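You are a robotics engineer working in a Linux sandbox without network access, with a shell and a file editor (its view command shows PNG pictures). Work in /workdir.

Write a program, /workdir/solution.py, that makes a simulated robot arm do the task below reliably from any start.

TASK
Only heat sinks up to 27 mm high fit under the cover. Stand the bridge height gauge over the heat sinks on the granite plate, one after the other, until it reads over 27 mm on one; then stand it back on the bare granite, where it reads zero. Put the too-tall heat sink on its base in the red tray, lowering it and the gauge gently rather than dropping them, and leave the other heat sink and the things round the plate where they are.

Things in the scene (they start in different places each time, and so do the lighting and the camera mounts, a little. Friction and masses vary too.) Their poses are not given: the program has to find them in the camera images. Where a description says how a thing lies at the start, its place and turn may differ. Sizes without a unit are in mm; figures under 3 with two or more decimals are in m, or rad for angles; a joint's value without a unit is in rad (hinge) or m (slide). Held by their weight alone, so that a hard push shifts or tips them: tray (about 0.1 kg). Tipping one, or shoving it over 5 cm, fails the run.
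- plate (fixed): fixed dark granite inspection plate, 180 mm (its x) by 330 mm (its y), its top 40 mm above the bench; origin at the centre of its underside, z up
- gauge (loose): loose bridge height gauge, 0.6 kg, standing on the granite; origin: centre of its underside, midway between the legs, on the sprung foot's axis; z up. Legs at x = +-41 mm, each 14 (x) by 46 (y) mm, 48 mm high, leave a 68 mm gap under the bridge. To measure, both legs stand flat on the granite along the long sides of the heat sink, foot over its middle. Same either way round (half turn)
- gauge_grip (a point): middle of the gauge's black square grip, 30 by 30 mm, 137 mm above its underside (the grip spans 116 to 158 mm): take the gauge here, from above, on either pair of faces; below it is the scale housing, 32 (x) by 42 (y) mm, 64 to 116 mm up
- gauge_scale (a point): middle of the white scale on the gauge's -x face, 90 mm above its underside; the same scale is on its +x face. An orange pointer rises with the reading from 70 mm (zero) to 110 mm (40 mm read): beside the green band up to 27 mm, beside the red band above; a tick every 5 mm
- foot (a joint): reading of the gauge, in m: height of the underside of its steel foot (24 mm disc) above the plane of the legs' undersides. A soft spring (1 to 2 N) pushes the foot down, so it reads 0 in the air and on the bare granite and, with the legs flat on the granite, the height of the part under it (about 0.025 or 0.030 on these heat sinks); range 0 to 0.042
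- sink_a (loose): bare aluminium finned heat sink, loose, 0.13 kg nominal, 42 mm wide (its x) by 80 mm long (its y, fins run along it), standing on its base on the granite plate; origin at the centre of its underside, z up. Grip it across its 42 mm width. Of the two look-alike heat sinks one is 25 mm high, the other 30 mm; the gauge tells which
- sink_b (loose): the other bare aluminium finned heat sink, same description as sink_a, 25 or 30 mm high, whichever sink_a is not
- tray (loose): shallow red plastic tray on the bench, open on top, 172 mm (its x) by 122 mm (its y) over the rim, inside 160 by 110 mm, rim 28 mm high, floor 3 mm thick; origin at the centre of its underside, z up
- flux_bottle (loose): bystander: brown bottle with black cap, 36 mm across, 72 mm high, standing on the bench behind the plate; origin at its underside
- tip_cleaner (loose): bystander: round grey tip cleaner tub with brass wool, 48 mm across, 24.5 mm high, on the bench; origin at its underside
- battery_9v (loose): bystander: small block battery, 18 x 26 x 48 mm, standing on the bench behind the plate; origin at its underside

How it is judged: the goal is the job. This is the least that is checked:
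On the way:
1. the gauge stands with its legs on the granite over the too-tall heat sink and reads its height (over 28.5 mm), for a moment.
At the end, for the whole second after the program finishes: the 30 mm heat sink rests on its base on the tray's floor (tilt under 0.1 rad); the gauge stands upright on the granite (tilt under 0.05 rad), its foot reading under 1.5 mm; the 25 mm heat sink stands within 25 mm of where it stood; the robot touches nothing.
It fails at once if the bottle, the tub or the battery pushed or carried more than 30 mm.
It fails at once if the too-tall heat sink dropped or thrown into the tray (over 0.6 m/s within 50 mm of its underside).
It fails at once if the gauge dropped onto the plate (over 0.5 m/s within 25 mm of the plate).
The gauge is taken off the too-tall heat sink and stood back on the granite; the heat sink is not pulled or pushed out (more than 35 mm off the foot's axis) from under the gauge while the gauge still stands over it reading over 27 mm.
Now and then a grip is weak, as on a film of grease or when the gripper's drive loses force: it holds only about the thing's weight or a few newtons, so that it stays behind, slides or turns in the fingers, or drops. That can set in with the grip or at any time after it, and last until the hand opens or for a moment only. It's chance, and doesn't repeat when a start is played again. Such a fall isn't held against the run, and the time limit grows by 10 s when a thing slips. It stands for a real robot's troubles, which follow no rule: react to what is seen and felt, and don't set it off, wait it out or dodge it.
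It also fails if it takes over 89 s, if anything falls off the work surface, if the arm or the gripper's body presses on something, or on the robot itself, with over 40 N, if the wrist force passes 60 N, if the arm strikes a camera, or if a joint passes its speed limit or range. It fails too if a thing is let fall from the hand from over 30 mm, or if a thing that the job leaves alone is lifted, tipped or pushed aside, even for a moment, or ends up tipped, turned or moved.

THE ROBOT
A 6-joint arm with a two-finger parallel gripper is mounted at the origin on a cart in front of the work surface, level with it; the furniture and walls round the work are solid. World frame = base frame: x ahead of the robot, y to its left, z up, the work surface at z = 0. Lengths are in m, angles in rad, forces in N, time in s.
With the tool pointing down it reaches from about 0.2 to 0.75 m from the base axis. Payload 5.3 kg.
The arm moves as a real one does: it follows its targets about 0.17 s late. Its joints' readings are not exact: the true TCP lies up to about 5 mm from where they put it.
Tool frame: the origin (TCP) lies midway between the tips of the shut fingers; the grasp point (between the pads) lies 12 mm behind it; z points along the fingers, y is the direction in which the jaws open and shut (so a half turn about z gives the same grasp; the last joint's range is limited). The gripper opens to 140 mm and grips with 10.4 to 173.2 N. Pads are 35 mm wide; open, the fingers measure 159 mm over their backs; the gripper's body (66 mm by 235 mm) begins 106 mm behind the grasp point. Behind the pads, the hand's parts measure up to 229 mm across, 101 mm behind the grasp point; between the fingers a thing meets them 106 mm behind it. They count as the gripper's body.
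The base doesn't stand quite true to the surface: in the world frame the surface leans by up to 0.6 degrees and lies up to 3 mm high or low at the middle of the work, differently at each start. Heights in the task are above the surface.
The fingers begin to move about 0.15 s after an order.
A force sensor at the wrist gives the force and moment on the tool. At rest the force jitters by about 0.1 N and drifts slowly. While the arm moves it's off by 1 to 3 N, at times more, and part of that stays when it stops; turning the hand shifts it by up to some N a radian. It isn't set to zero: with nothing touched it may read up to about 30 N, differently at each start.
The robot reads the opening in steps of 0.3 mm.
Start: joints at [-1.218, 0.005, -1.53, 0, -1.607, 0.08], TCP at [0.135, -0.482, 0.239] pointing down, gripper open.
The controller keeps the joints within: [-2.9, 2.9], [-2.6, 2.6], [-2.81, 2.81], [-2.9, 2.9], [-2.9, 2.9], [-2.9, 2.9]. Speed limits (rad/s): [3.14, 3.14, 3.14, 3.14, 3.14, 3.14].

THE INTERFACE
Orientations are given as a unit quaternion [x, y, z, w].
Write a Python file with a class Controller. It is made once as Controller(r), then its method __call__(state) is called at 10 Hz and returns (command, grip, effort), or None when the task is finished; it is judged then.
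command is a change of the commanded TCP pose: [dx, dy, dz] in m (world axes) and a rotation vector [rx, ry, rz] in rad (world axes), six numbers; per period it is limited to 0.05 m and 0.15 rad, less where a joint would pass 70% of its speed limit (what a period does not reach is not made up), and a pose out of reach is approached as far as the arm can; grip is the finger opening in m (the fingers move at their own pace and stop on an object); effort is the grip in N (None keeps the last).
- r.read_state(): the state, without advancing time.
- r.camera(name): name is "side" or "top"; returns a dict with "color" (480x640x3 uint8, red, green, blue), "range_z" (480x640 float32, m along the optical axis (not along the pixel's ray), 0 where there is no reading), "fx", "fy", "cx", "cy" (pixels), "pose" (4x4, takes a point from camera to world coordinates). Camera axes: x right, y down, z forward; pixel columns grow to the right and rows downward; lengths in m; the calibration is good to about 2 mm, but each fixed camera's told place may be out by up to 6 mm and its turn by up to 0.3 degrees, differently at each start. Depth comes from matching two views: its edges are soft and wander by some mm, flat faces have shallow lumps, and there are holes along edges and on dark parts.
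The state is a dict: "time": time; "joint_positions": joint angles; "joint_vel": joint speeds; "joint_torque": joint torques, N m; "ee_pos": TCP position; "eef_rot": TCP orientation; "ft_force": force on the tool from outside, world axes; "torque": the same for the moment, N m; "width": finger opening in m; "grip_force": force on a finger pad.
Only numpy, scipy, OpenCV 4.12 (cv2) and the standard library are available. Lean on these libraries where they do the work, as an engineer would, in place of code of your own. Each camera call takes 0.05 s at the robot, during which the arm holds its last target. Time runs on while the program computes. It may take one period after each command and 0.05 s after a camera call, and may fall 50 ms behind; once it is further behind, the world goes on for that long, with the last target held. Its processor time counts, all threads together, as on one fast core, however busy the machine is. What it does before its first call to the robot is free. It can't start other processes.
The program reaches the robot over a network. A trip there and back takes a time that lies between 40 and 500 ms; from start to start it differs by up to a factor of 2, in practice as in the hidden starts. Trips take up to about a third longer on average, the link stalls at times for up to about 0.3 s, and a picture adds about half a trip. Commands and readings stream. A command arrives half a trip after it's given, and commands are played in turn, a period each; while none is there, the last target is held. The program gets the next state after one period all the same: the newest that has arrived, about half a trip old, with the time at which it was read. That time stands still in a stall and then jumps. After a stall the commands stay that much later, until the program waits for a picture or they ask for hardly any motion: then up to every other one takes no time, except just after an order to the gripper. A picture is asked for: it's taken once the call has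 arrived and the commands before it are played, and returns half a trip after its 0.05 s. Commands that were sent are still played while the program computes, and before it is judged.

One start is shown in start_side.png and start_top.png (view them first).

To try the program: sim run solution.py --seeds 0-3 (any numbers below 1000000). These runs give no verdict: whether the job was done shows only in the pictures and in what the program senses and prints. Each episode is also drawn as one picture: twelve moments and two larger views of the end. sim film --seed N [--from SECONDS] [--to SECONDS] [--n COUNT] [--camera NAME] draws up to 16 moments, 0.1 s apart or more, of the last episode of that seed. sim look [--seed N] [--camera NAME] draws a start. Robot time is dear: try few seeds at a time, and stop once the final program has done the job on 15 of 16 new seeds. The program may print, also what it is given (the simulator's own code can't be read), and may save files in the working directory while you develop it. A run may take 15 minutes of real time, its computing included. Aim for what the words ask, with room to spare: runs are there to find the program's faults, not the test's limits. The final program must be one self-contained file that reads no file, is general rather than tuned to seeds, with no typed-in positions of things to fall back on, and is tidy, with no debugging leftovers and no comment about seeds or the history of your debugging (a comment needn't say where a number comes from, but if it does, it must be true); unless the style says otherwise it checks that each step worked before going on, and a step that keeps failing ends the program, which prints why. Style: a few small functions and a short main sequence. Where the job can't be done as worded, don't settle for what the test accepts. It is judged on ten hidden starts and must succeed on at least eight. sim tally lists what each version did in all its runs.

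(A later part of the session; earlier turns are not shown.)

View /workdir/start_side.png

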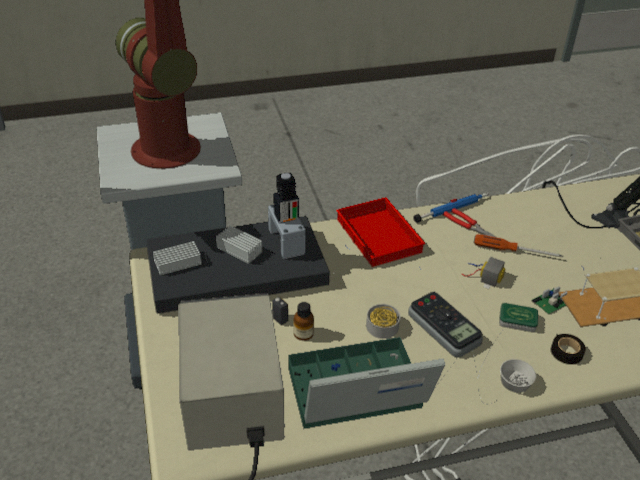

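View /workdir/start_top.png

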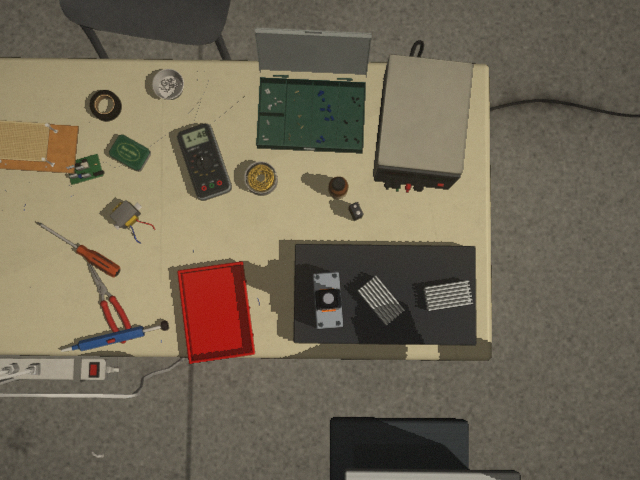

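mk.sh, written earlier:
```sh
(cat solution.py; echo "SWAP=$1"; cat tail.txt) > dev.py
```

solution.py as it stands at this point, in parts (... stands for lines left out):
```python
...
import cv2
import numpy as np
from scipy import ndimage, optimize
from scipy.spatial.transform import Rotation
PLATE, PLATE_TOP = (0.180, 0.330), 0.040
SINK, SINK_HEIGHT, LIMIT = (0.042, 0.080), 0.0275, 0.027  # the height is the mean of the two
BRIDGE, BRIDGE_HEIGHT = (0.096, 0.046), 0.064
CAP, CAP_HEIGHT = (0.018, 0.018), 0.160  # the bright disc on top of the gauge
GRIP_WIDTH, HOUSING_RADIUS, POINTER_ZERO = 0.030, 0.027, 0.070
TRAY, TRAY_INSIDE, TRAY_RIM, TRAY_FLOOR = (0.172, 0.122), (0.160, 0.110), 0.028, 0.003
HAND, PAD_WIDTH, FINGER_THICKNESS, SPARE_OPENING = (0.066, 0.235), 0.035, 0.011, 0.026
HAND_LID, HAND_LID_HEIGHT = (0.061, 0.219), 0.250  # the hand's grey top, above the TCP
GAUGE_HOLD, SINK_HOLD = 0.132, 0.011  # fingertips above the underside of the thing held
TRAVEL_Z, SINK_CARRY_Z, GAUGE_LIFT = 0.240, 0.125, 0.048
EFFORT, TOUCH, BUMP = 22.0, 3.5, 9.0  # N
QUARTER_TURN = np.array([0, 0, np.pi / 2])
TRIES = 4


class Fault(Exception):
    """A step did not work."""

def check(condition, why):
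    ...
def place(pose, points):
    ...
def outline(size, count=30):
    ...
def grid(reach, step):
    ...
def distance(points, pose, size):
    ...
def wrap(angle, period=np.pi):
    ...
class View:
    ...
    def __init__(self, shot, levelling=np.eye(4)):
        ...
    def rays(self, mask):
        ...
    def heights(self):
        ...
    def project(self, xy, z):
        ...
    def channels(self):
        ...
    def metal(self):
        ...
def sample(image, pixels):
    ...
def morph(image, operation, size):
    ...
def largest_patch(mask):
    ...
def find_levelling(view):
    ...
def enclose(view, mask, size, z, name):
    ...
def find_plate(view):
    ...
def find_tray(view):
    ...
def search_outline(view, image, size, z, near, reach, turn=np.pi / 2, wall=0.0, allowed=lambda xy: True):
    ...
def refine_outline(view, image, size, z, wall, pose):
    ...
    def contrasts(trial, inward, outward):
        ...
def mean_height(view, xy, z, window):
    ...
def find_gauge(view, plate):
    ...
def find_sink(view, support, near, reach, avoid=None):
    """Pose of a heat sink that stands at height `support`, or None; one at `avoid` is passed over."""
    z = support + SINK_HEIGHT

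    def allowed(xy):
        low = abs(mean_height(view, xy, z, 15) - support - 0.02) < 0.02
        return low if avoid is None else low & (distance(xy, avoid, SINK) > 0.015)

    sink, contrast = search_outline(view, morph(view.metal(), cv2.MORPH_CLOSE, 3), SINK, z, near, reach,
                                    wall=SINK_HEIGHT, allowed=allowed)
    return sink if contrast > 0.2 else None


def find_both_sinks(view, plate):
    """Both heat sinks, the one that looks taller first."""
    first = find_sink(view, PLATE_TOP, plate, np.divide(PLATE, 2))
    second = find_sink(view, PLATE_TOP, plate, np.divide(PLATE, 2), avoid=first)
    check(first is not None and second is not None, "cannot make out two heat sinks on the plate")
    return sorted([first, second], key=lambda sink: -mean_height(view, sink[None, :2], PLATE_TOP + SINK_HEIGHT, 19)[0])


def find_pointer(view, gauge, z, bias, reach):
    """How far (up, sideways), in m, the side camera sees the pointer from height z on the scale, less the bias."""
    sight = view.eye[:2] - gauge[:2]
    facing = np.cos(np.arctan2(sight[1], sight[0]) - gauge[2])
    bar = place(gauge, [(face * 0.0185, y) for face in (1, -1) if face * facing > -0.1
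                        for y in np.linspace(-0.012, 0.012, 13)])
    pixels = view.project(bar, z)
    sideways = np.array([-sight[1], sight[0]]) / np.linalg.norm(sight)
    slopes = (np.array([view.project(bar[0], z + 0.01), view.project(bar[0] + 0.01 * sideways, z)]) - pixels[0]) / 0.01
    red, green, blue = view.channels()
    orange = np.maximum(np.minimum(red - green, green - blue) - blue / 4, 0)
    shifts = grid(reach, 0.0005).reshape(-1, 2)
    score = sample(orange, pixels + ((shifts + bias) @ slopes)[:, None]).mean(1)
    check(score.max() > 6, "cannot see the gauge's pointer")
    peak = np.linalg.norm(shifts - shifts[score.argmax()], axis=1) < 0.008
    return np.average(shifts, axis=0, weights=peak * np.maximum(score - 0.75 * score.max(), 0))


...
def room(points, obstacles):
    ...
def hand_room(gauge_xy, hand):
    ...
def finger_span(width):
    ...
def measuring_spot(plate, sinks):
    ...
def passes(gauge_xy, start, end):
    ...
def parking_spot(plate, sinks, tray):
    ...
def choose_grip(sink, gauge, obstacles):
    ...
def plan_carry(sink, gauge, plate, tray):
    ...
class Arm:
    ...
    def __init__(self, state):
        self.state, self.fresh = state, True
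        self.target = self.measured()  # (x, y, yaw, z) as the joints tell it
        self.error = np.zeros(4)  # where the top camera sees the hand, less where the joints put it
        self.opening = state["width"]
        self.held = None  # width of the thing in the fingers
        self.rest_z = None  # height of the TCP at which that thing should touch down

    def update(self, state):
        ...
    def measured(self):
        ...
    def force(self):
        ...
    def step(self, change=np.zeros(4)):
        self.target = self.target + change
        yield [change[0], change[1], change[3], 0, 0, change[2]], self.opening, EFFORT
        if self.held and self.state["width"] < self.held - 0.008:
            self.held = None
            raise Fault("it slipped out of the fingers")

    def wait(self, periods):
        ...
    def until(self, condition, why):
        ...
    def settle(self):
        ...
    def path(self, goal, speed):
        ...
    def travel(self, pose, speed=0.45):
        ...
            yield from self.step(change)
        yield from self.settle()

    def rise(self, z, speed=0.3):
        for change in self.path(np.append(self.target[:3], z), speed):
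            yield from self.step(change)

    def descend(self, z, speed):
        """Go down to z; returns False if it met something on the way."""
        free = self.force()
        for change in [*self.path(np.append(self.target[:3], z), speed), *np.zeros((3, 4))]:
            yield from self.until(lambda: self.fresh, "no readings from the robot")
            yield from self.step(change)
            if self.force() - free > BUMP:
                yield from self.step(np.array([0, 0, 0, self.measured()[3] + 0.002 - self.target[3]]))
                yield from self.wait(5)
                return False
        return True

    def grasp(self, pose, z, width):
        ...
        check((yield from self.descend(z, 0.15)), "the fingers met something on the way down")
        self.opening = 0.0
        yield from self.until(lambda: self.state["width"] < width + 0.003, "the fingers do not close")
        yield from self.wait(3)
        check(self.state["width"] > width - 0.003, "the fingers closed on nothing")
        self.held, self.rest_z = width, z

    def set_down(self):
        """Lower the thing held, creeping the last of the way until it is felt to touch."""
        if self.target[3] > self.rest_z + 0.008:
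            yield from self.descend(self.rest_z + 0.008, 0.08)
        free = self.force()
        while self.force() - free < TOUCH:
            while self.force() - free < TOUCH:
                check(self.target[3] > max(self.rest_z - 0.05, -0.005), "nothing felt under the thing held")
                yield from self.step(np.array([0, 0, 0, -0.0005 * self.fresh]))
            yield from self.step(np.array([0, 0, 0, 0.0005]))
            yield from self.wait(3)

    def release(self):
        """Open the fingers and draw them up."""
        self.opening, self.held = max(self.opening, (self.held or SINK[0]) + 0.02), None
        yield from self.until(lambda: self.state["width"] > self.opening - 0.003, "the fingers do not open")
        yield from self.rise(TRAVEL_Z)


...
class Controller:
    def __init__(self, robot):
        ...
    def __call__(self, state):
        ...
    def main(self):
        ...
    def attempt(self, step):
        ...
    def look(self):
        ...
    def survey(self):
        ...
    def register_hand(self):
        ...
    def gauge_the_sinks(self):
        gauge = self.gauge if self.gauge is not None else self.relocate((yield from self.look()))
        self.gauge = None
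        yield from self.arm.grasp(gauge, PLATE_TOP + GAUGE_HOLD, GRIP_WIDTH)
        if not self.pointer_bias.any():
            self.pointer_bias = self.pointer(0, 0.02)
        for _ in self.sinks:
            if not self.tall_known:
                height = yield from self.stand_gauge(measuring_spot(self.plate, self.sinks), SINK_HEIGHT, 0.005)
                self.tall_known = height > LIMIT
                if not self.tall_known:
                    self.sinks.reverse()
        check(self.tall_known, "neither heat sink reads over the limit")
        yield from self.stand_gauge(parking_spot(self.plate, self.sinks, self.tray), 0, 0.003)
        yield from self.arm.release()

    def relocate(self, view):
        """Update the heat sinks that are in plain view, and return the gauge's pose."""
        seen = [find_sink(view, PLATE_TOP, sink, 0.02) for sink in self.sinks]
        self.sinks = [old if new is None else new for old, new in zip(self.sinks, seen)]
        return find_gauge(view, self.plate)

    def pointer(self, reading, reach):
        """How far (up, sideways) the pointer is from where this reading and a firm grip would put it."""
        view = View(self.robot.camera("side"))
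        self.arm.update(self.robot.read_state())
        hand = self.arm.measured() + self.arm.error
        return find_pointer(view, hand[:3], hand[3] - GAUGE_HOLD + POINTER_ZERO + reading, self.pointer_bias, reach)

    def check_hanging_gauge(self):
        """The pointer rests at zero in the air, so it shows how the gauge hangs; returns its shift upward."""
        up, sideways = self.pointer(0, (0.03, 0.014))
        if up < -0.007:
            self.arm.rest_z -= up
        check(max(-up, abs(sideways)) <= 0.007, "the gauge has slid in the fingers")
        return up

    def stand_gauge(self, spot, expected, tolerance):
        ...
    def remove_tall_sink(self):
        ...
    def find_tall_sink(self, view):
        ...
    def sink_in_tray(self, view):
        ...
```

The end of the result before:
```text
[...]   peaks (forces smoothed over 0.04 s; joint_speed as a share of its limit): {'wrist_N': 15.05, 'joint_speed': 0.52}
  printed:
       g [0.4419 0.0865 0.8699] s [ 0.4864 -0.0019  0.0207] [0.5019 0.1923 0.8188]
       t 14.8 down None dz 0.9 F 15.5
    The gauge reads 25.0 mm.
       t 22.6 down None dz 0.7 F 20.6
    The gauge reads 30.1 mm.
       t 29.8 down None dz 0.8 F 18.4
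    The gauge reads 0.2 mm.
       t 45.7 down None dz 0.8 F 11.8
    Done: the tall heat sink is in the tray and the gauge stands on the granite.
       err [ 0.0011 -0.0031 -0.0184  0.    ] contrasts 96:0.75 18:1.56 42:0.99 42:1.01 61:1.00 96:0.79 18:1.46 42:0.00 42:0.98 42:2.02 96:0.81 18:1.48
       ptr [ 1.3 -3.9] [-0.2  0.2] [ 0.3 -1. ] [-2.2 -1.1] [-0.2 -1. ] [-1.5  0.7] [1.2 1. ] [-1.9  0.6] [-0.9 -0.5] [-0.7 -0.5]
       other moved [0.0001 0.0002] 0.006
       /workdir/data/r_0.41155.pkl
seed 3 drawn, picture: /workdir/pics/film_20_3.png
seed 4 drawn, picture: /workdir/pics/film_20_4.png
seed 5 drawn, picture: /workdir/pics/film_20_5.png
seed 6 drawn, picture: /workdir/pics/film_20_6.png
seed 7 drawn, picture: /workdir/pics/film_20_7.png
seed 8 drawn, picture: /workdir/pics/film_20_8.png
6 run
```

```bash
cd /workdir; cat > w5.py <<'E'
import pickle
from solution import *
np.set_printoptions(precision=1,suppress=True,linewidth=200)
o=[]
for k in('0.42581','0.44286','0.41475'):
    p,log,pt=pickle.load(open(f'data/r_{k}.pkl','rb'))
    for j,e in((5,0),(6,.03)):
        i,_,h,b,r=pt[j]; v=View(p[i][2]); sight=v.eye[:2]-h[:2]; sd=np.array([-sight[1],sight[0]])/np.linalg.norm(sight)
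        c=v.project(h[:2]+sd*b[1],h[3]-GAUGE_HOLD+.07+e+b[0]); print(k,np.cos(np.arctan2(sight[1],sight[0])-h[2]),c)
        M=np.array([[1/10,0,c[1]-16],[0,1/10,c[0]-16]])
        R,G,B=v.channels(); og=np.maximum(np.minimum(R-G,G-B)-B/4,0); o2=np.maximum(np.minimum(R-G,1.5*(G-B))-8,0)
        ims=[cv2.warpAffine(x,M,(320,320),flags=cv2.INTER_NEAREST|cv2.WARP_INVERSE_MAP) for x in(cv2.convertScaleAbs(v.color[...,::-1],alpha=1.4),cv2.merge([cv2.convertScaleAbs(og,alpha=3)]*3),cv2.merge([cv2.convertScaleAbs(o2,alpha=3)]*3))]
        for m in ims: m[160,::4]=(255,255,0)
        o.append(np.vstack(ims))
cv2.imwrite('a.png',np.hstack(o))
p,log,pt=pickle.load(open('data/r_0.44160.pkl','rb'))
for st,t,op,h in log:
    if 5.8<st['time']<8.5 : print('%.2f'%st['time'],round(t[3]*1000,1),round(st['ee_pos'][2]*1000,1),st['ft_force'].round(1),round(st['width'],4),round(st['grip_force'],1))
E
python3 w5.py
```

View /workdir/a.png

```text
0.42581 -0.32782078090177047 [209.1 340.9]
0.42581 -0.3274825220747064 [216.6 340.3]
0.44286 -0.2510503827278231 [206.2 313.8]
0.44286 -0.2519365283142524 [213.5 314.2]
0.41475 0.08361714174299872 [201.4 312.5]
0.41475 0.08124699014469507 [208.2 313. ]
5.86 172.0 182.6 [-18.   -2.9  -7. ] 0.0559 0.0
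5.96 172.0 177.9 [-17.9  -2.5  -6.7] 0.0559 0.0
6.06 172.0 175.8 [-17.4  -2.3  -6.5] 0.0559 0.0
6.16 172.0 174.4 [-17.6  -2.6  -6.6] 0.0559 0.0
6.27 172.0 173.5 [-17.5  -2.6  -6.1] 0.0559 0.0
6.36 172.0 173.0 [-17.9  -2.7  -6.1] 0.0419 0.0
6.46 172.0 172.8 [-17.9  -2.1  -2.6] 0.0302 21.8
6.56 172.0 172.8 [-17.6  -0.8  -1.4] 0.0302 21.8
6.66 172.0 172.7 [-16.8   0.9  -4. ] 0.0299 21.2
6.75 172.0 172.6 [-16.6   0.9  -4.2] 0.0302 21.1
7.00 174.1 172.5 [-16.6   0.6  -4.1] 0.0302 21.1
7.10 179.5 172.6 [-16.6   0.5  -3.8] 0.0302 21.1
7.20 187.2 172.5 [-17.4   0.4  -5.9] 0.0302 21.1
7.30 196.0 175.7 [-16.3   0.2  -8.4] 0.0299 21.1
7.40 204.8 182.6 [-17.   -0.1  -7.9] 0.0299 21.1
7.50 212.5 191.0 [-17.7  -1.3  -7.6] 0.0299 21.1
7.60 217.9 199.5 [-17.4  -1.5  -7.1] 0.0294 20.9
7.70 220.0 207.9 [-17.2  -2.1  -5.7] 0.0048 0.0
7.80 220.0 214.1 [-17.1  -2.5  -5.9] 0.0005 0.0
7.90 220.0 217.8 [-17.2  -2.1  -5.7] 0.0005 0.0
8.00 220.0 219.4 [-17.8  -2.1  -6. ] 0.0146 0.0
8.10 220.0 219.9 [-17.7  -2.4  -6.2] 0.0427 0.0
8.20 220.0 220.2 [-17.5  -2.4  -6.3] 0.0596 0.0
8.30 223.1 220.4 [-17.5  -2.1  -6.2] 0.0617 0.0
8.40 230.0 221.0 [-17.9  -2.2  -6.7] 0.062 0.0
```

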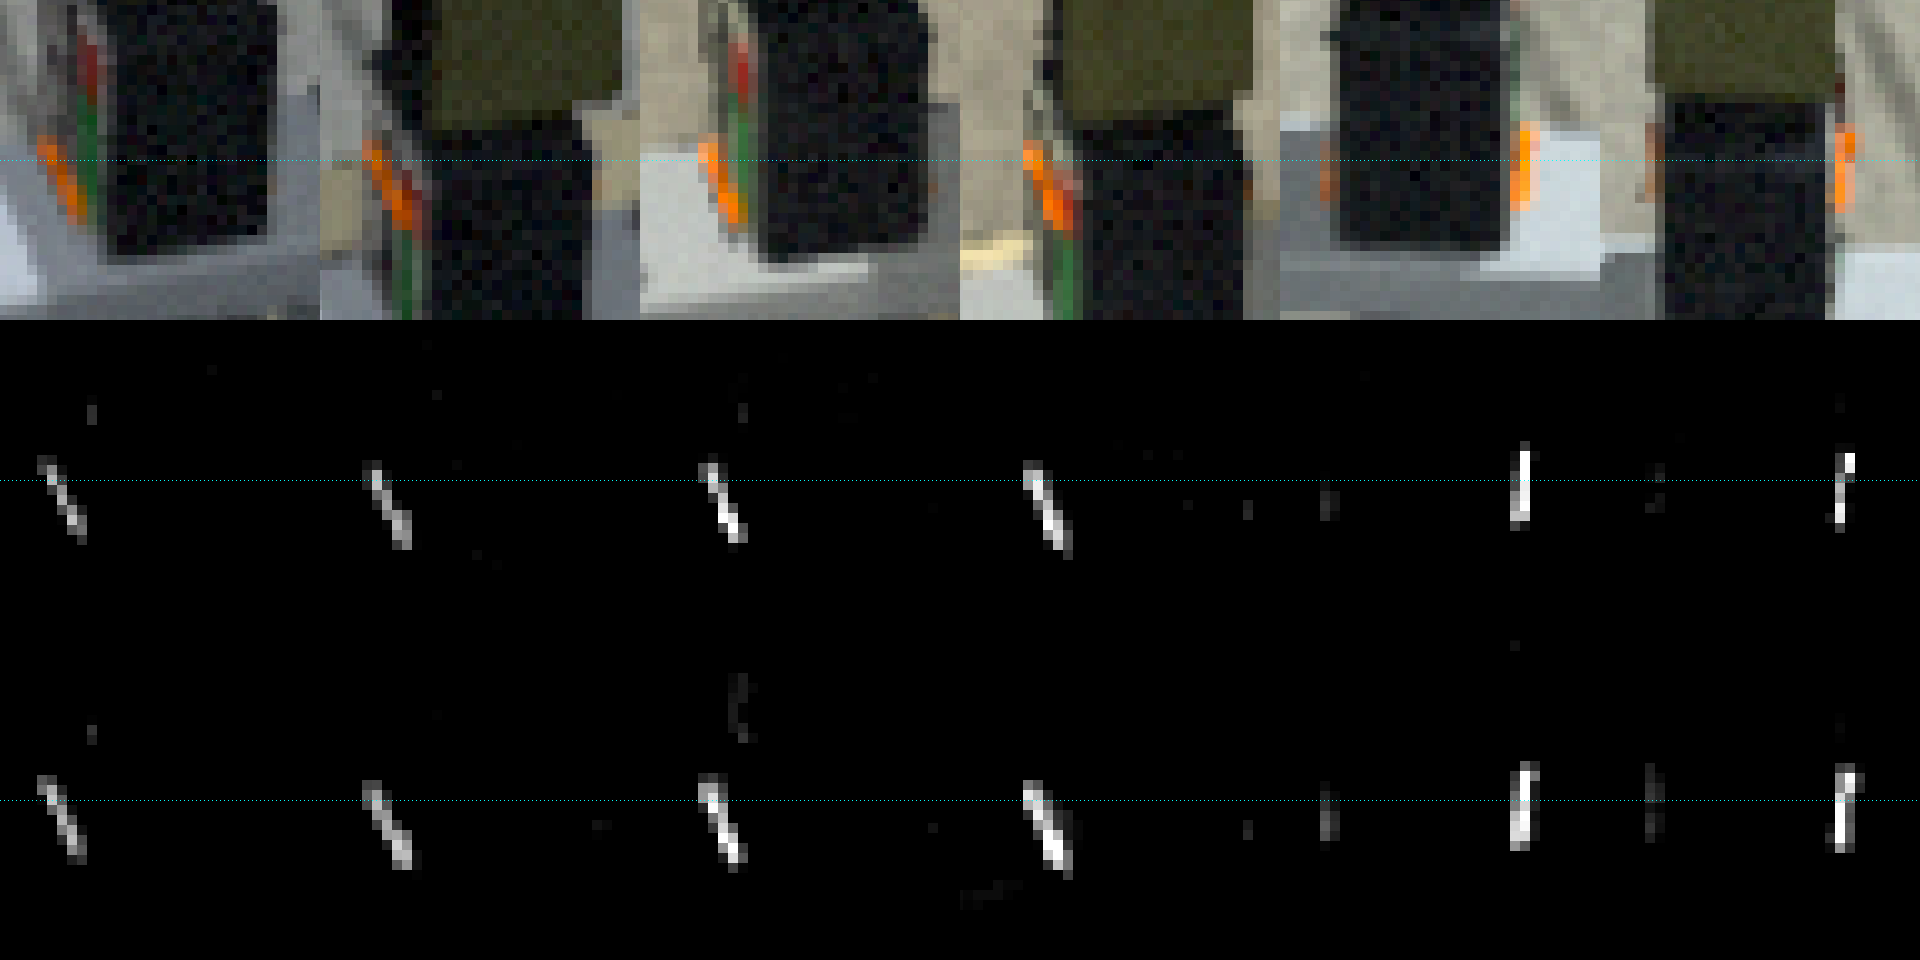

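```bash
cd /workdir; cat > w6.py <<'E'
import pickle,glob,numpy as np
np.set_printoptions(precision=1,suppress=True,linewidth=250)
src=open('solution.py').read(); old='np.minimum(red - green, green - blue) - blue / 4'
R=[pickle.load(open(f,'rb')) for f in sorted(glob.glob('data/r_*'))]
for new in (old,'np.minimum(red - green, 2*(green - blue) - .8*(red-green)) - blue / 4','np.minimum(red - green, 2*(green - blue) - .8*(red-green)) - blue / 8',
  'np.minimum(red - green, 2*(green - blue) - (red-green)) - blue / 8','np.minimum(red - green, 2*(green - blue) - (red-green)) - blue / 4','np.minimum(red - green, 1.5*(green - blue) - .5*(red-green)) - blue / 4'):
  for lev in('0.75','0.5'):
    G={}; exec(src.replace(old,new).replace('0.75 * score',lev+' * score').replace('    check(score.max() > 6','    PK.append(score.max()); check(score.max() > 6'),G); G['PK']=[]; out=[]
    for p,log,pt in R:
        for a,b in zip(pt[1:],pt[2:]):
            if a[2][3]-b[2][3]>.03:
                f=lambda q,re:G['find_pointer'](G['View'](p[q[0]][2]),q[2][:3],q[2][3]-.132+.07+q[1],q[3],re)[0]
                out.append(1000*(b[1]+f(b,(.016,.011))-f(a,(.03,.014))))
    out=np.array(out); e=out-np.where(out>27,30,np.where(out>10,25,0))
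    print(new,lev,'rms %.2f'%np.sqrt((e**2).mean()),'minpeak %.0f'%min(G['PK'])); print('  ',out[out>27],out[(out<27)&(out>9)],out[out<9])
E
python3 w6.py
```

```text
np.minimum(red - green, green - blue) - blue / 4 0.75 rms 0.58 minpeak 16
   [29.6 30.1 29.2 30.3 29.6 28.  30.2 30.1 28.9] [24.7 25.  24.8 25.4 25.4 24.6 25.  24.7] [ 0.1  0.2  0.3 -0.5  0.6  0.5  0.9 -0.2  0.4]
np.minimum(red - green, green - blue) - blue / 4 0.5 rms 0.57 minpeak 16
   [29.6 30.1 29.2 30.4 29.3 28.  30.2 30.  29.1] [24.8 25.  24.8 25.3 25.4 24.6 24.9 24.7] [ 0.1  0.2  0.4 -0.1  0.5  0.2  0.9 -0.1  0.4]
np.minimum(red - green, 2*(green - blue) - .8*(red-green)) - blue / 4 0.75 rms 0.59 minpeak 12
   [29.3 29.8 29.1 29.8 29.7 28.2 29.9 30.1 28.8] [24.3 24.8 24.8 25.3 25.5 24.6 24.9 24.7] [ 0.1  0.3  0.2 -0.2  0.5  0.2  0.9 -0.2  0.5]
np.minimum(red - green, 2*(green - blue) - .8*(red-green)) - blue / 4 0.5 rms 0.64 minpeak 12
   [29.3 29.6 28.6 29.7 29.3 28.2 29.9 29.8 28.9] [24.5 24.8 24.7 25.3 25.5 24.6 24.8 24.6] [ 0.   0.3 -0.3  0.7  0.5  0.1  0.9 -0.2  0.5]
np.minimum(red - green, 2*(green - blue) - .8*(red-green)) - blue / 8 0.75 rms 0.60 minpeak 14
   [29.3 29.7 29.  29.8 29.8 28.2 29.8 30.  28.7] [24.3 24.8 24.8 25.2 25.5 24.6 24.8 24.6] [ 0.   0.3  0.4 -0.1  0.5  0.1  0.9 -0.2  0.5]
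np.minimum(red - green, 2*(green - blue) - .8*(red-green)) - blue / 8 0.5 rms 0.62 minpeak 14
   [29.3 29.6 28.9 29.7 29.5 28.2 29.8 29.8 28.8] [24.5 24.8 24.8 25.1 25.5 24.5 24.7 24.6] [-0.   0.3  0.6  0.7  0.2  0.1  0.8 -0.2  0.6]
np.minimum(red - green, 2*(green - blue) - (red-green)) - blue / 8 0.75 rms 0.57 minpeak 9
   [29.  29.8 29.  29.7 29.7 29.  29.5 29.8 28.6] [24.  24.7 24.7 25.2 25.5 24.6 24.5 24.6] [ 0.1  0.4 -0.1 -0.3  0.4 -0.   0.8 -0.1  0.5]
np.minimum(red - green, 2*(green - blue) - (red-green)) - blue / 8 0.5 rms 0.59 minpeak 9
   [29.1 29.7 28.8 29.9 29.3 29.  29.6 29.4 29. ] [24.2 24.7 24.7 25.2 25.4 24.6 24.5 24.5] [ 0.   0.2  0.1  0.4  0.5 -0.5  0.8 -0.1  0.6]
np.minimum(red - green, 2*(green - blue) - (red-green)) - blue / 4 0.75 rms 0.56 minpeak 7
   [29.  30.2 29.2 29.7 29.6 29.1 29.6 29.9 28.8] [24.  24.7 24.7 25.4 25.5 24.6 24.6 24.6] [ 0.1  0.3 -0.3 -0.6  0.5  0.4  0.8 -0.1  0.4]
np.minimum(red - green, 2*(green - blue) - (red-green)) - blue / 4 0.5 rms 0.51 minpeak 7
   [29.1 30.  29.4 29.9 29.3 29.  29.7 29.6 29.3] [24.2 24.7 24.7 25.3 25.5 24.6 24.6 24.6] [ 0.1  0.2  0.3  0.1  0.6 -0.3  0.8 -0.2  0.6]
np.minimum(red - green, 1.5*(green - blue) - .5*(red-green)) - blue / 4 0.75 rms 0.56 minpeak 11
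   [29.3 29.7 29.1 29.8 29.7 28.4 29.8 30.  28.8] [24.4 24.9 24.8 25.3 25.5 24.6 24.9 24.7] [ 0.   0.3  0.1 -0.3  0.6  0.3  0.9 -0.2  0.4]
np.minimum(red - green, 1.5*(green - blue) - .5*(red-green)) - blue / 4 0.5 rms 0.59 minpeak 11
   [29.4 29.6 28.7 29.8 29.3 28.4 29.9 29.8 29.1] [24.5 24.8 24.7 25.3 25.4 24.6 24.8 24.6] [ 0.   0.2 -0.3  0.6  0.5  0.2  0.9 -0.2  0.5]
```

```bash
cd /workdir; python3 - <<'E'
s=open('solution.py').read()
s=s.replace('''    orange = np.maximum(np.minimum(red - green, green - blue) - blue / 4, 0)
''','''    # Blending with the red band lowers this as much as blending with the green one, so neither pulls the reading.
    orange = np.maximum(np.minimum(red - green, 3 * green - red - 2 * blue) - blue / 4, 0)
''').replace('0.75 * score.max()','score.max() / 2').replace('[:, None]).mean(1)\n    check(score.max() > 6','[:, None]).sum(1)\n    check(score.max() > 50')
open('solution.py','w').write(s)
E
cat > w7.py <<'E'
import pickle,glob,numpy as np
src=open('solution.py').read()
G={}; exec(src.replace('    check(score.max() > 50','    PK.append((round(float(facing),2),int(score.max()))); score+=1e-6; check(True'),G)
for f in sorted(glob.glob('data/r_*')):
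    p,log,pt=pickle.load(open(f,'rb')); G['PK']=[]
    F=lambda q,e,re:G['find_pointer'](G['View'](p[q[0]][2]),q[2][:3],q[2][3]-.132+.07+e,q[3],re)[0]
    for q in pt[1:]: F(q,q[1],(.016,.011))
    print(f[7:14],*G['PK']); G['PK']=[]
    for q in pt[1:]: F(q,-.03 if q[1]==0 else -.005,(.004,.014))
    print('    false',max(x[1] for x in G['PK']))
E
python3 w7.py
```

```text
0.40792 (0.98, 145) (0.95, 207) (0.95, 256) (0.95, 135) (1.0, 187) (1.0, 200) (1.0, 182) (1.0, 158) (1.0, 136)
    false 0
0.41155 (0.57, 91) (1.0, 137) (1.0, 186) (1.0, 148) (0.53, 140) (0.53, 109) (0.53, 127) (0.99, 164) (0.99, 187)
    false 0
0.41475 (0.91, 306) (1.0, 285) (1.0, 267) (1.0, 325) (0.08, 817) (0.08, 398) (0.08, 643) (-0.08, 374) (-0.08, 358)
    false 0
0.41817 (0.85, 195) (0.96, 193) (0.96, 190) (0.96, 158) (0.94, 217) (0.94, 177) (0.94, 193) (-0.23, 96) (-0.23, 100)
    false 0
0.42568 (0.93, 196) (1.0, 339) (1.0, 241) (1.0, 339) (0.91, 236) (0.91, 175) (0.91, 226) (0.98, 167) (0.98, 223)
    false 0
0.42581 (0.89, 604) (0.98, 536) (0.98, 546) (0.98, 527) (-0.33, 365) (-0.33, 404) (-0.33, 349) (-0.07, 363) (-0.07, 307)
    false 2
0.43151 (0.95, 301) (1.0, 258) (1.0, 203) (1.0, 239) (1.0, 250) (1.0, 254)
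    false 0
0.44160 (0.96, 165) (1.0, 109) (1.0, 145) (1.0, 161) (0.99, 90) (0.99, 99) (0.99, 82) (1.0, 150) (1.0, 110)
    false 0
0.44286 (0.99, 644) (0.99, 680) (0.99, 718) (0.99, 612) (-0.25, 642) (-0.25, 618) (-0.25, 690) (0.99, 702) (0.99, 582)
    false 0
```

```bash
cd /workdir; sed -n '1,8p' ed.py > ed2.py; cat >> ed2.py <<'E'
rep('score.max() > 50','score.max() > 20')
rep('''            self.held = None
            raise Fault("it slipped''','''            self.opening, self.held = self.held + SPARE_OPENING, None
            yield from self.step(0.015 * UP)  # keeps the empty fingers off what they have lost
            raise Fault("it slipped''')
rep('''yield from self.step(np.array([0, 0, 0, self.measured()[3] + 0.002 - self.target[3]]))
                yield from self.wait(5)
''','''yield from self.halt(0.002)
''')
rep('''    def descend(self''','''    def halt(self, offset):
        """Hold at this height above where the arm now is."""
        yield from self.step((self.measured()[3] + offset - self.target[3]) * UP)
        yield from self.wait(4)

    def descend(self''')
between('    def set_down','    def release','''    def set_down(self):
        """Lower the thing held until it is felt to touch, slowly enough at the end to react if it drops."""
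        if self.target[3] > self.rest_z + 0.055:
            yield from self.descend(self.rest_z + 0.035, 0.12)
        free = self.force()
        while self.force() - free < TOUCH:
            while self.force() - free < TOUCH:
                check(self.target[3] > max(self.rest_z - 0.05, -0.005), "nothing felt under the thing held")
                stride = 0.0015 if self.target[3] > self.rest_z + 0.007 else 0.0005
                yield from self.step(-stride * self.fresh * UP)
            yield from self.halt(-0.0013)

''')
rep('QUARTER_TURN = np.array([0, 0, np.pi / 2])','QUARTER_TURN, UP = np.array([0, 0, np.pi / 2]), np.array([0, 0, 0, 1.0])')
rep('''        self.opening, self.held = max(self.opening, (self.held or SINK[0]) + 0.02), None
''','''        self.opening, self.held = self.opening or max(self.state["width"], GRIP_WIDTH) + 0.02, None
''')
open('solution.py','w').write(s)
E
python3 ed2.py
cat > inj.txt <<'E'
_D=Controller
class Controller(_D):
    done=()
    def __call__(s,st):
        c=super().__call__(st)
        if c is None: return c
        a=s.arm; mode=MODES.get('%.3f'%s.robot.p[0][2]['pose'][0,3]); c=list(c)
        if not a.held: 
            if getattr(s,'on',None): s.done+=(s.on,); s.on=None
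            return c
        up=a.target[3]-a.rest_z; G=a.held==GRIP_WIDTH; mv=np.hypot(*c[0][:2]); on=getattr(s,'on',None)
        if mode==0:
            if G and s.tall_known and 'a' not in s.done:
                if up<.016: c[1]=.0315
                else: s.done+=('a',)
            if not G and 'b' not in s.done and up>.025: s.on='b'; c[1]=.044 if up<.07 else 0
        else:
            k='a' if G else 'b'
            if k not in s.done and (mv>(.0145 if G else .024) or on==k) and (s.tall_known):
                if on!=k: s.n=0
                s.on=k; s.n+=1
                if s.n<=3: c[1]=a.held+.002
        return tuple(c)
E
sh mk.sh 0; (echo "MODES={'0.412':0,'0.432':1}"; cat inj.txt) >> dev.py; sim run dev.py --seeds 8; sim run dev.py --seeds 0
```

```text
seed 8: ran (61.63 s, 1.21 s of it while the program computed)
  peaks (forces smoothed over 0.04 s; joint_speed as a share of its limit): {'wrist_N': 13.58, 'joint_speed': 0.39}
  printed:
       g [0.4419 0.0865 0.8699] s [0.5019 0.1923 0.8188] [ 0.4864 -0.0019  0.0207]
       t 16.3 down None dz 0.8 F 19.2
    The gauge reads 28.3 mm.
    18.1 s, gauge_the_sinks: the gauge has slid in the fingers
       t 23.1 down None dz -0.7 F 16.3
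       t 38.5 down None dz 0.7 F 15.8
    The gauge reads 0.1 mm.
       t 55.4 down None dz 0.8 F 14.2
    Done: the tall heat sink is in the tray and the gauge stands on the granite.
       err [ 0.0014 -0.003  -0.0187  0.    ] contrasts 96:0.75 18:1.56 42:0.99 42:1.01 61:0.99 42:0.23 42:1.05 96:0.79 18:1.59 96:0.78 18:1.56 42:0.00 42:0.97 42:2.07 96:0.81 18:1.59
       ptr [ 1.8 -3.4] [1.  0.9] [-0.3  1.6] [0.6 0.9] [-13.8   0.6] [-1.8 -1.2] [0.  0.4] [ 0.1 -1.1]
       other moved [-0.0001  0.    ] 0.002
       /workdir/data/r_0.41155.pkl
seed 8 drawn, picture: /workdir/pics/film_21_8.png
1 run
seed 0: ran (63.93 s, 1.26 s of it while the program computed)
  peaks (forces smoothed over 0.04 s; joint_speed as a share of its limit): {'wrist_N': 12.88, 'joint_speed': 0.52}
  printed:
       g [ 0.4883  0.0812 -0.4225] s [ 0.5014  0.1921 -0.2629] [0.423  0.0053 0.0331]
    7.4 s, gauge_the_sinks: it slipped out of the fingers
       t 21.4 down None dz 1.3 F 15.4
    The gauge reads 25.9 mm.
       t 31.2 down None dz 0.0 F 18.1
    The gauge reads 29.5 mm.
       t 39.7 down None dz 0.8 F 17.5
    The gauge reads 0.4 mm.
       t 57.9 down None dz 3.1 F 8.8
    Done: the tall heat sink is in the tray and the gauge stands on the granite.
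       err [ 0.0049 -0.0008 -0.0176  0.    ] contrasts 96:0.73 18:1.32 42:0.83 42:0.86 61:0.94 42:0.81 42:0.86 96:0.75 18:1.34 96:0.73 18:1.29 42:0.00 42:0.85 42:1.95 96:0.75 18:1.26
       ptr [7.3 2.1] [-1.  -0.4] [-1.6 -0.4] [-3.2 -2.3] [-1.6 -0.5] [ 0. -0.] [ 2.  -0.8] [-0.1 -2.2] [-0.4 -2.7] [-0.  -1.2]
       other moved [0. 0.] -0.0
       /workdir/data/r_0.43151.pkl
seed 0 drawn, picture: /workdir/pics/film_22_0.png
1 run
```

```bash
cd /workdir; sed -i "s/for k in('0.42581','0.44286','0.41475'):/for k,j0,ee in(('0.41155',2,.03),('0.43151',2,.025),('0.44160',5,.03)):/; s/((5,0),(6,.03))/((j0,0),(j0+1,ee))/; s/np.minimum(R-G,1.5\*(G-B))-8/np.minimum(R-G,3*G-R-2*B)-B\/4/; s/alpha=3/alpha=5/g; /^p,log,pt=/,\$d" w5.py; python3 w5.py
cat > w6.py <<'E'
import pickle,glob,numpy as np
np.set_printoptions(precision=1,suppress=True,linewidth=250)
src=open('solution.py').read(); old='np.minimum(red - green, 3 * green - red - 2 * blue) - blue / 4'
R=[pickle.load(open(f,'rb')) for f in sorted(glob.glob('data/r_*'))]
for new in (old,'np.minimum(red - green, green - blue) - blue / 4','np.minimum(red - green, green - blue) - blue / 8','np.minimum(red - green, 3 * green - red - 2 * blue) - blue / 8','np.sqrt(np.maximum(np.minimum(red - green, green - blue) - blue / 4,0))','np.minimum(red - green, 1.5*(green - blue) - .5*(red-green)) - blue / 6','np.minimum(red - green, 1.7*(green - blue) - .7*(red-green)) - blue / 6'):
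    G={}; exec(src.replace(old,new),G); out=[]
    for p,log,pt in R:
        for a,b in zip(pt[1:],pt[2:]):
            if a[2][3]-b[2][3]>.03:
                f=lambda q,re:G['find_pointer'](G['View'](p[q[0]][2]),q[2][:3],q[2][3]-.132+.07+q[1],q[3],re)[0]
                out.append(1000*(b[1]+f(b,(.016,.011))-f(a,(.03,.014))))
    out=np.array(out); e=out-np.where(out>27,30,np.where(out>10,25,0))
    print(new,'rms %.2f'%np.sqrt((e**2).mean())); print('  ',out[out>27],out[(out<27)&(out>9)],out[out<9])
E
python3 w6.py
```

View /workdir/a.png

```text
0.41155 0.5255605904372511 [196.  297.5]
0.41155 0.5258540003668605 [203.5 297.5]
0.43151 0.999033675739242 [209.8 308.3]
0.43151 0.9990847205023208 [219.3 308.7]
0.44160 0.9944767710047705 [202.2 312.5]
0.44160 0.9943234252372483 [210.4 312.9]
np.minimum(red - green, 3 * green - red - 2 * blue) - blue / 4 rms 0.62
   [29.1 28.3 29.4 29.9 29.3 29.  29.5 29.6 29.3] [24.2 24.7 25.3 25.5 24.6 25.9 24.6 24.6] [ 0.1  0.1  0.3  0.1  0.6 -0.3  0.4 -0.2  0.6]
np.minimum(red - green, green - blue) - blue / 4 rms 0.58
   [29.6 30.4 29.2 30.4 29.3 28.  30.1 30.  29.1] [24.8 24.8 25.3 25.4 24.6 25.9 24.9 24.7] [ 0.1 -0.   0.4 -0.1  0.5  0.2  0.5 -0.1  0.4]
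np.minimum(red - green, green - blue) - blue / 8 rms 0.58
   [29.6 30.4 29.4 30.5 29.5 27.9 30.1 29.9 29. ] [24.7 24.8 25.2 25.4 24.6 25.7 24.8 24.6] [ 0.1 -0.   0.4 -0.1  0.4  0.5  0.5 -0.1  0.5]
np.minimum(red - green, 3 * green - red - 2 * blue) - blue / 8 rms 0.65
   [29.1 28.4 28.8 29.9 29.3 29.  29.6 29.4 29. ] [24.2 24.7 25.2 25.4 24.6 25.6 24.5 24.5] [ 0.   0.2  0.1  0.4  0.5 -0.5  0.4 -0.1  0.6]
np.sqrt(np.maximum(np.minimum(red - green, green - blue) - blue / 4,0)) rms 0.57
   [29.7 30.2 29.9 30.6 29.3 28.1 30.  29.9 28.9] [24.8 24.9 25.2 25.4 24.5 25.4 24.8 24.7] [ 0.1 -0.1  0.7 -0.4  0.3  0.4  0.5 -0.   0.6]
np.minimum(red - green, 1.5*(green - blue) - .5*(red-green)) - blue / 6 rms 0.60
   [29.4 29.4 28.7 29.8 29.3 28.4 29.7 29.8 29. ] [24.5 24.7 25.2 25.4 24.6 25.7 24.7 24.6] [-0.  -0.   0.5  0.4  0.3  0.1  0.5 -0.1  0.5]
np.minimum(red - green, 1.7*(green - blue) - .7*(red-green)) - blue / 6 rms 0.59
   [29.3 29.  28.8 29.8 29.3 28.6 29.7 29.7 29.1] [24.4 24.7 25.3 25.4 24.6 25.7 24.7 24.5] [-0.   0.   0.   0.5  0.4  0.1  0.4 -0.1  0.6]
```

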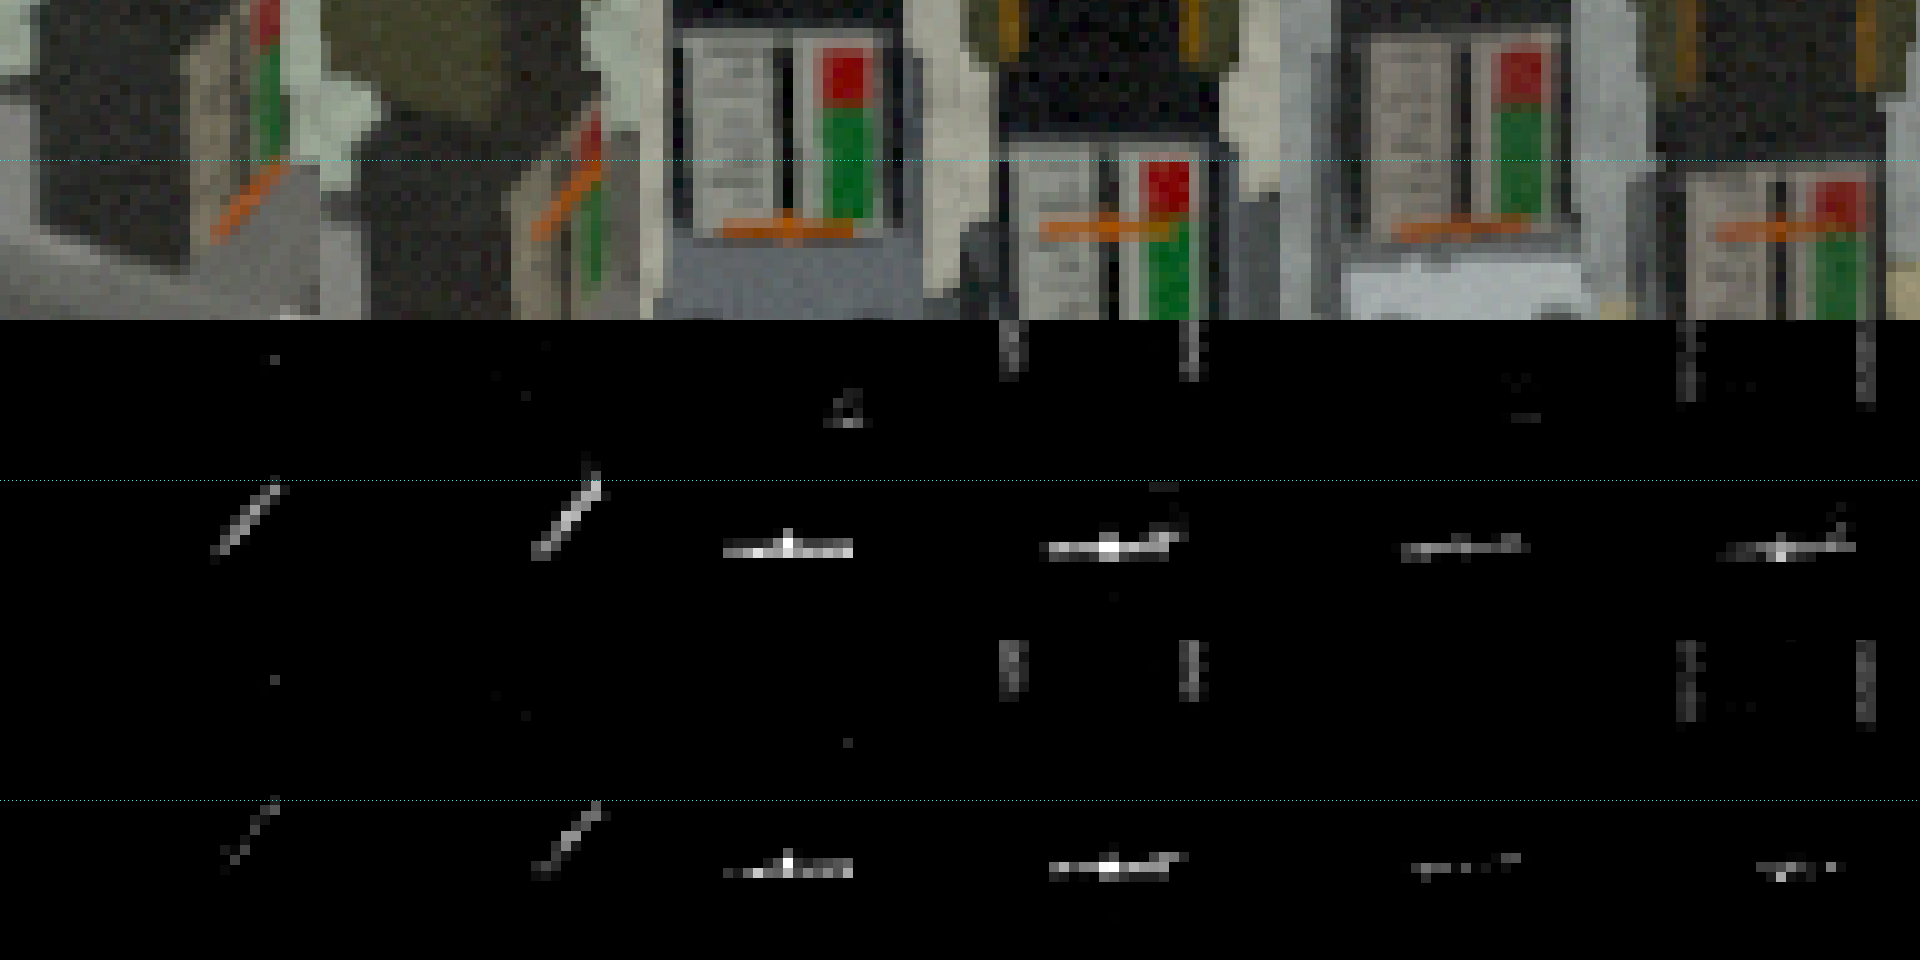

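```bash
cd /workdir; sed -n '1,8p' ed.py > ed2.py; cat >> ed2.py <<'E'
between('    # Blending with','    shifts = grid(reach, 0.0005)','''    orange = np.maximum(np.minimum(red - green, 2 * green - 0.5 * red - 1.5 * blue) - blue / 5, 0)
''')
rep('contrast > 0.2 else','contrast > 0.27 else')
between('        for _ in self.sinks:\n','    def pointer(self','''        if not self.tall_known:
            yield from self.tell_sinks_apart()
        yield from self.stand_gauge(parking_spot(self.plate, self.sinks, self.tray), 0, 0.003)
        yield from self.arm.release()

    def tell_sinks_apart(self):
        """Measure the heat sinks in turn until one is over the limit; a close call is measured twice."""
        for _ in range(2):
            spot = measuring_spot(self.plate, self.sinks)
            height = yield from self.stand_gauge(spot, SINK_HEIGHT, 0.005)
            if abs(height - LIMIT) < 0.001:
                spot[:2] = place(spot, (0, 0.0015))
                height = (height + (yield from self.stand_gauge(spot, SINK_HEIGHT, 0.005))) / 2
            if height > LIMIT:
                self.tall_known = True
                return
            self.sinks.reverse()
        raise Fault("neither heat sink reads over the limit")

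    def relocate(self, view):
        """Update the heat sinks that the gauge does not cover, and return the gauge's pose."""
        gauge = find_gauge(view, self.plate)
        for i, sink in enumerate(self.sinks):
            seen = find_sink(view, PLATE_TOP, sink, 0.02) if distance(sink[:2], gauge, BRIDGE) > 0.02 else None
            self.sinks[i] = sink if seen is None else seen
        return gauge

''')
open('solution.py','w').write(s)
E
python3 ed2.py; sed -i 's/s.n<=3/s.n<=6/; s/(.0145 if G else .024)/(.013 if G else .020)/' inj.txt
sh mk.sh 0; (echo "MODES={}"; cat inj.txt) >> dev.py; sim run dev.py --seeds 5;  sim run dev.py --seeds 9
```

```text
seed 5: ran (74.71 s, 1.74 s of it while the program computed)
  peaks (forces smoothed over 0.04 s; joint_speed as a share of its limit): {'wrist_N': 17.03, 'joint_speed': 0.47}
  printed:
       g [ 0.4837  0.076  -0.3183] s [ 0.5096 -0.0292 -0.0361] [0.5035 0.1809 0.1224]
       t 14.6 down None dz 0.1 F 12.0
    The gauge reads 29.4 mm.
    17.6 s, gauge_the_sinks: it slipped out of the fingers
       t 31.1 down None dz 1.1 F 22.4
    The gauge reads -0.0 mm.
    42.0 s, remove_tall_sink: it slipped out of the fingers
    51.0 s, remove_tall_sink: it slipped out of the fingers
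       t 68.5 down None dz 4.4 F 9.1
    Done: the tall heat sink is in the tray and the gauge stands on the granite.
       err [ 0.001  -0.0013 -0.0215  0.    ] contrasts 96:0.75 18:1.38 42:0.83 42:0.81 61:1.22 96:0.67 18:1.37 42:0.84 96:0.74 18:1.38 42:0.00 42:0.66 96:0.77 18:1.45 42:0.00 42:0.66 96:0.79 18:1.47 42:0.01 42:0.81 42:2.01 96:0.74 18:1.45
       ptr [-1.  -3.2] [-0.9  0.2] [ 0.7 -0.5] [2.6 0.8] [-0.  -1.6] [-1.4 -0.9] [-1.3 -0.1] [-1.3 -0.8]
       other moved [0. 0.] 0.001
       /workdir/data/r_0.40792.pkl
seed 5 drawn, picture: /workdir/pics/film_23_5.png
1 run
seed 9: ran (49.42 s, 1.93 s of it while the program computed)
  peaks (forces smoothed over 0.04 s; joint_speed as a share of its limit): {'wrist_N': 8.73, 'joint_speed': 0.46}
  printed:
       g [0.5504 0.0163 1.516 ] s [ 0.4816  0.0687 -0.2031] [0.4771 0.2145 0.1944]
       t 15.4 down None dz 0.9 F 13.6
    The gauge reads 29.0 mm.
    18.2 s, gauge_the_sinks: it slipped out of the fingers
       t 31.4 down None dz 0.6 F 13.1
    The gauge reads 0.3 mm.
    42.2 s, remove_tall_sink: it slipped out of the fingers
    46.0 s, remove_tall_sink: cannot find the tall heat sink standing on its base
    46.8 s, remove_tall_sink: cannot find the tall heat sink standing on its base
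    47.5 s, remove_tall_sink: cannot find the tall heat sink standing on its base
    Stopped: remove_tall_sink: cannot find the tall heat sink standing on its base (4 tries)
       err [ 0.0073  0.0021 -0.0195  0.    ] contrasts 96:0.75 18:1.23 42:0.71 42:0.71 61:0.94 96:0.70 18:1.28 42:0.71 96:0.72 18:1.26 42:0.00 42:0.74 96:0.75 18:1.22 42:0.02 42:0.03 42:0.01 96:0.75 18:1.12 42:0.00 42:0.03 42:0.02 96:0.75 18:1.21 42:0.01 42:0.02 42:0.01
       ptr [ 2.6 -3.9] [-0.6 -0.3] [ 2.6 -3.4] [ 4.2 -2.1] [ 1.9 -4. ] [ 1.  -2.6] [ 1.6 -1.8] [ 1.9 -1.7]
       other moved [-0.0002  0.0015] -0.037
       /workdir/data/r_0.41501.pkl
seed 9 drawn, picture: /workdir/pics/film_24_9.png
1 run
```

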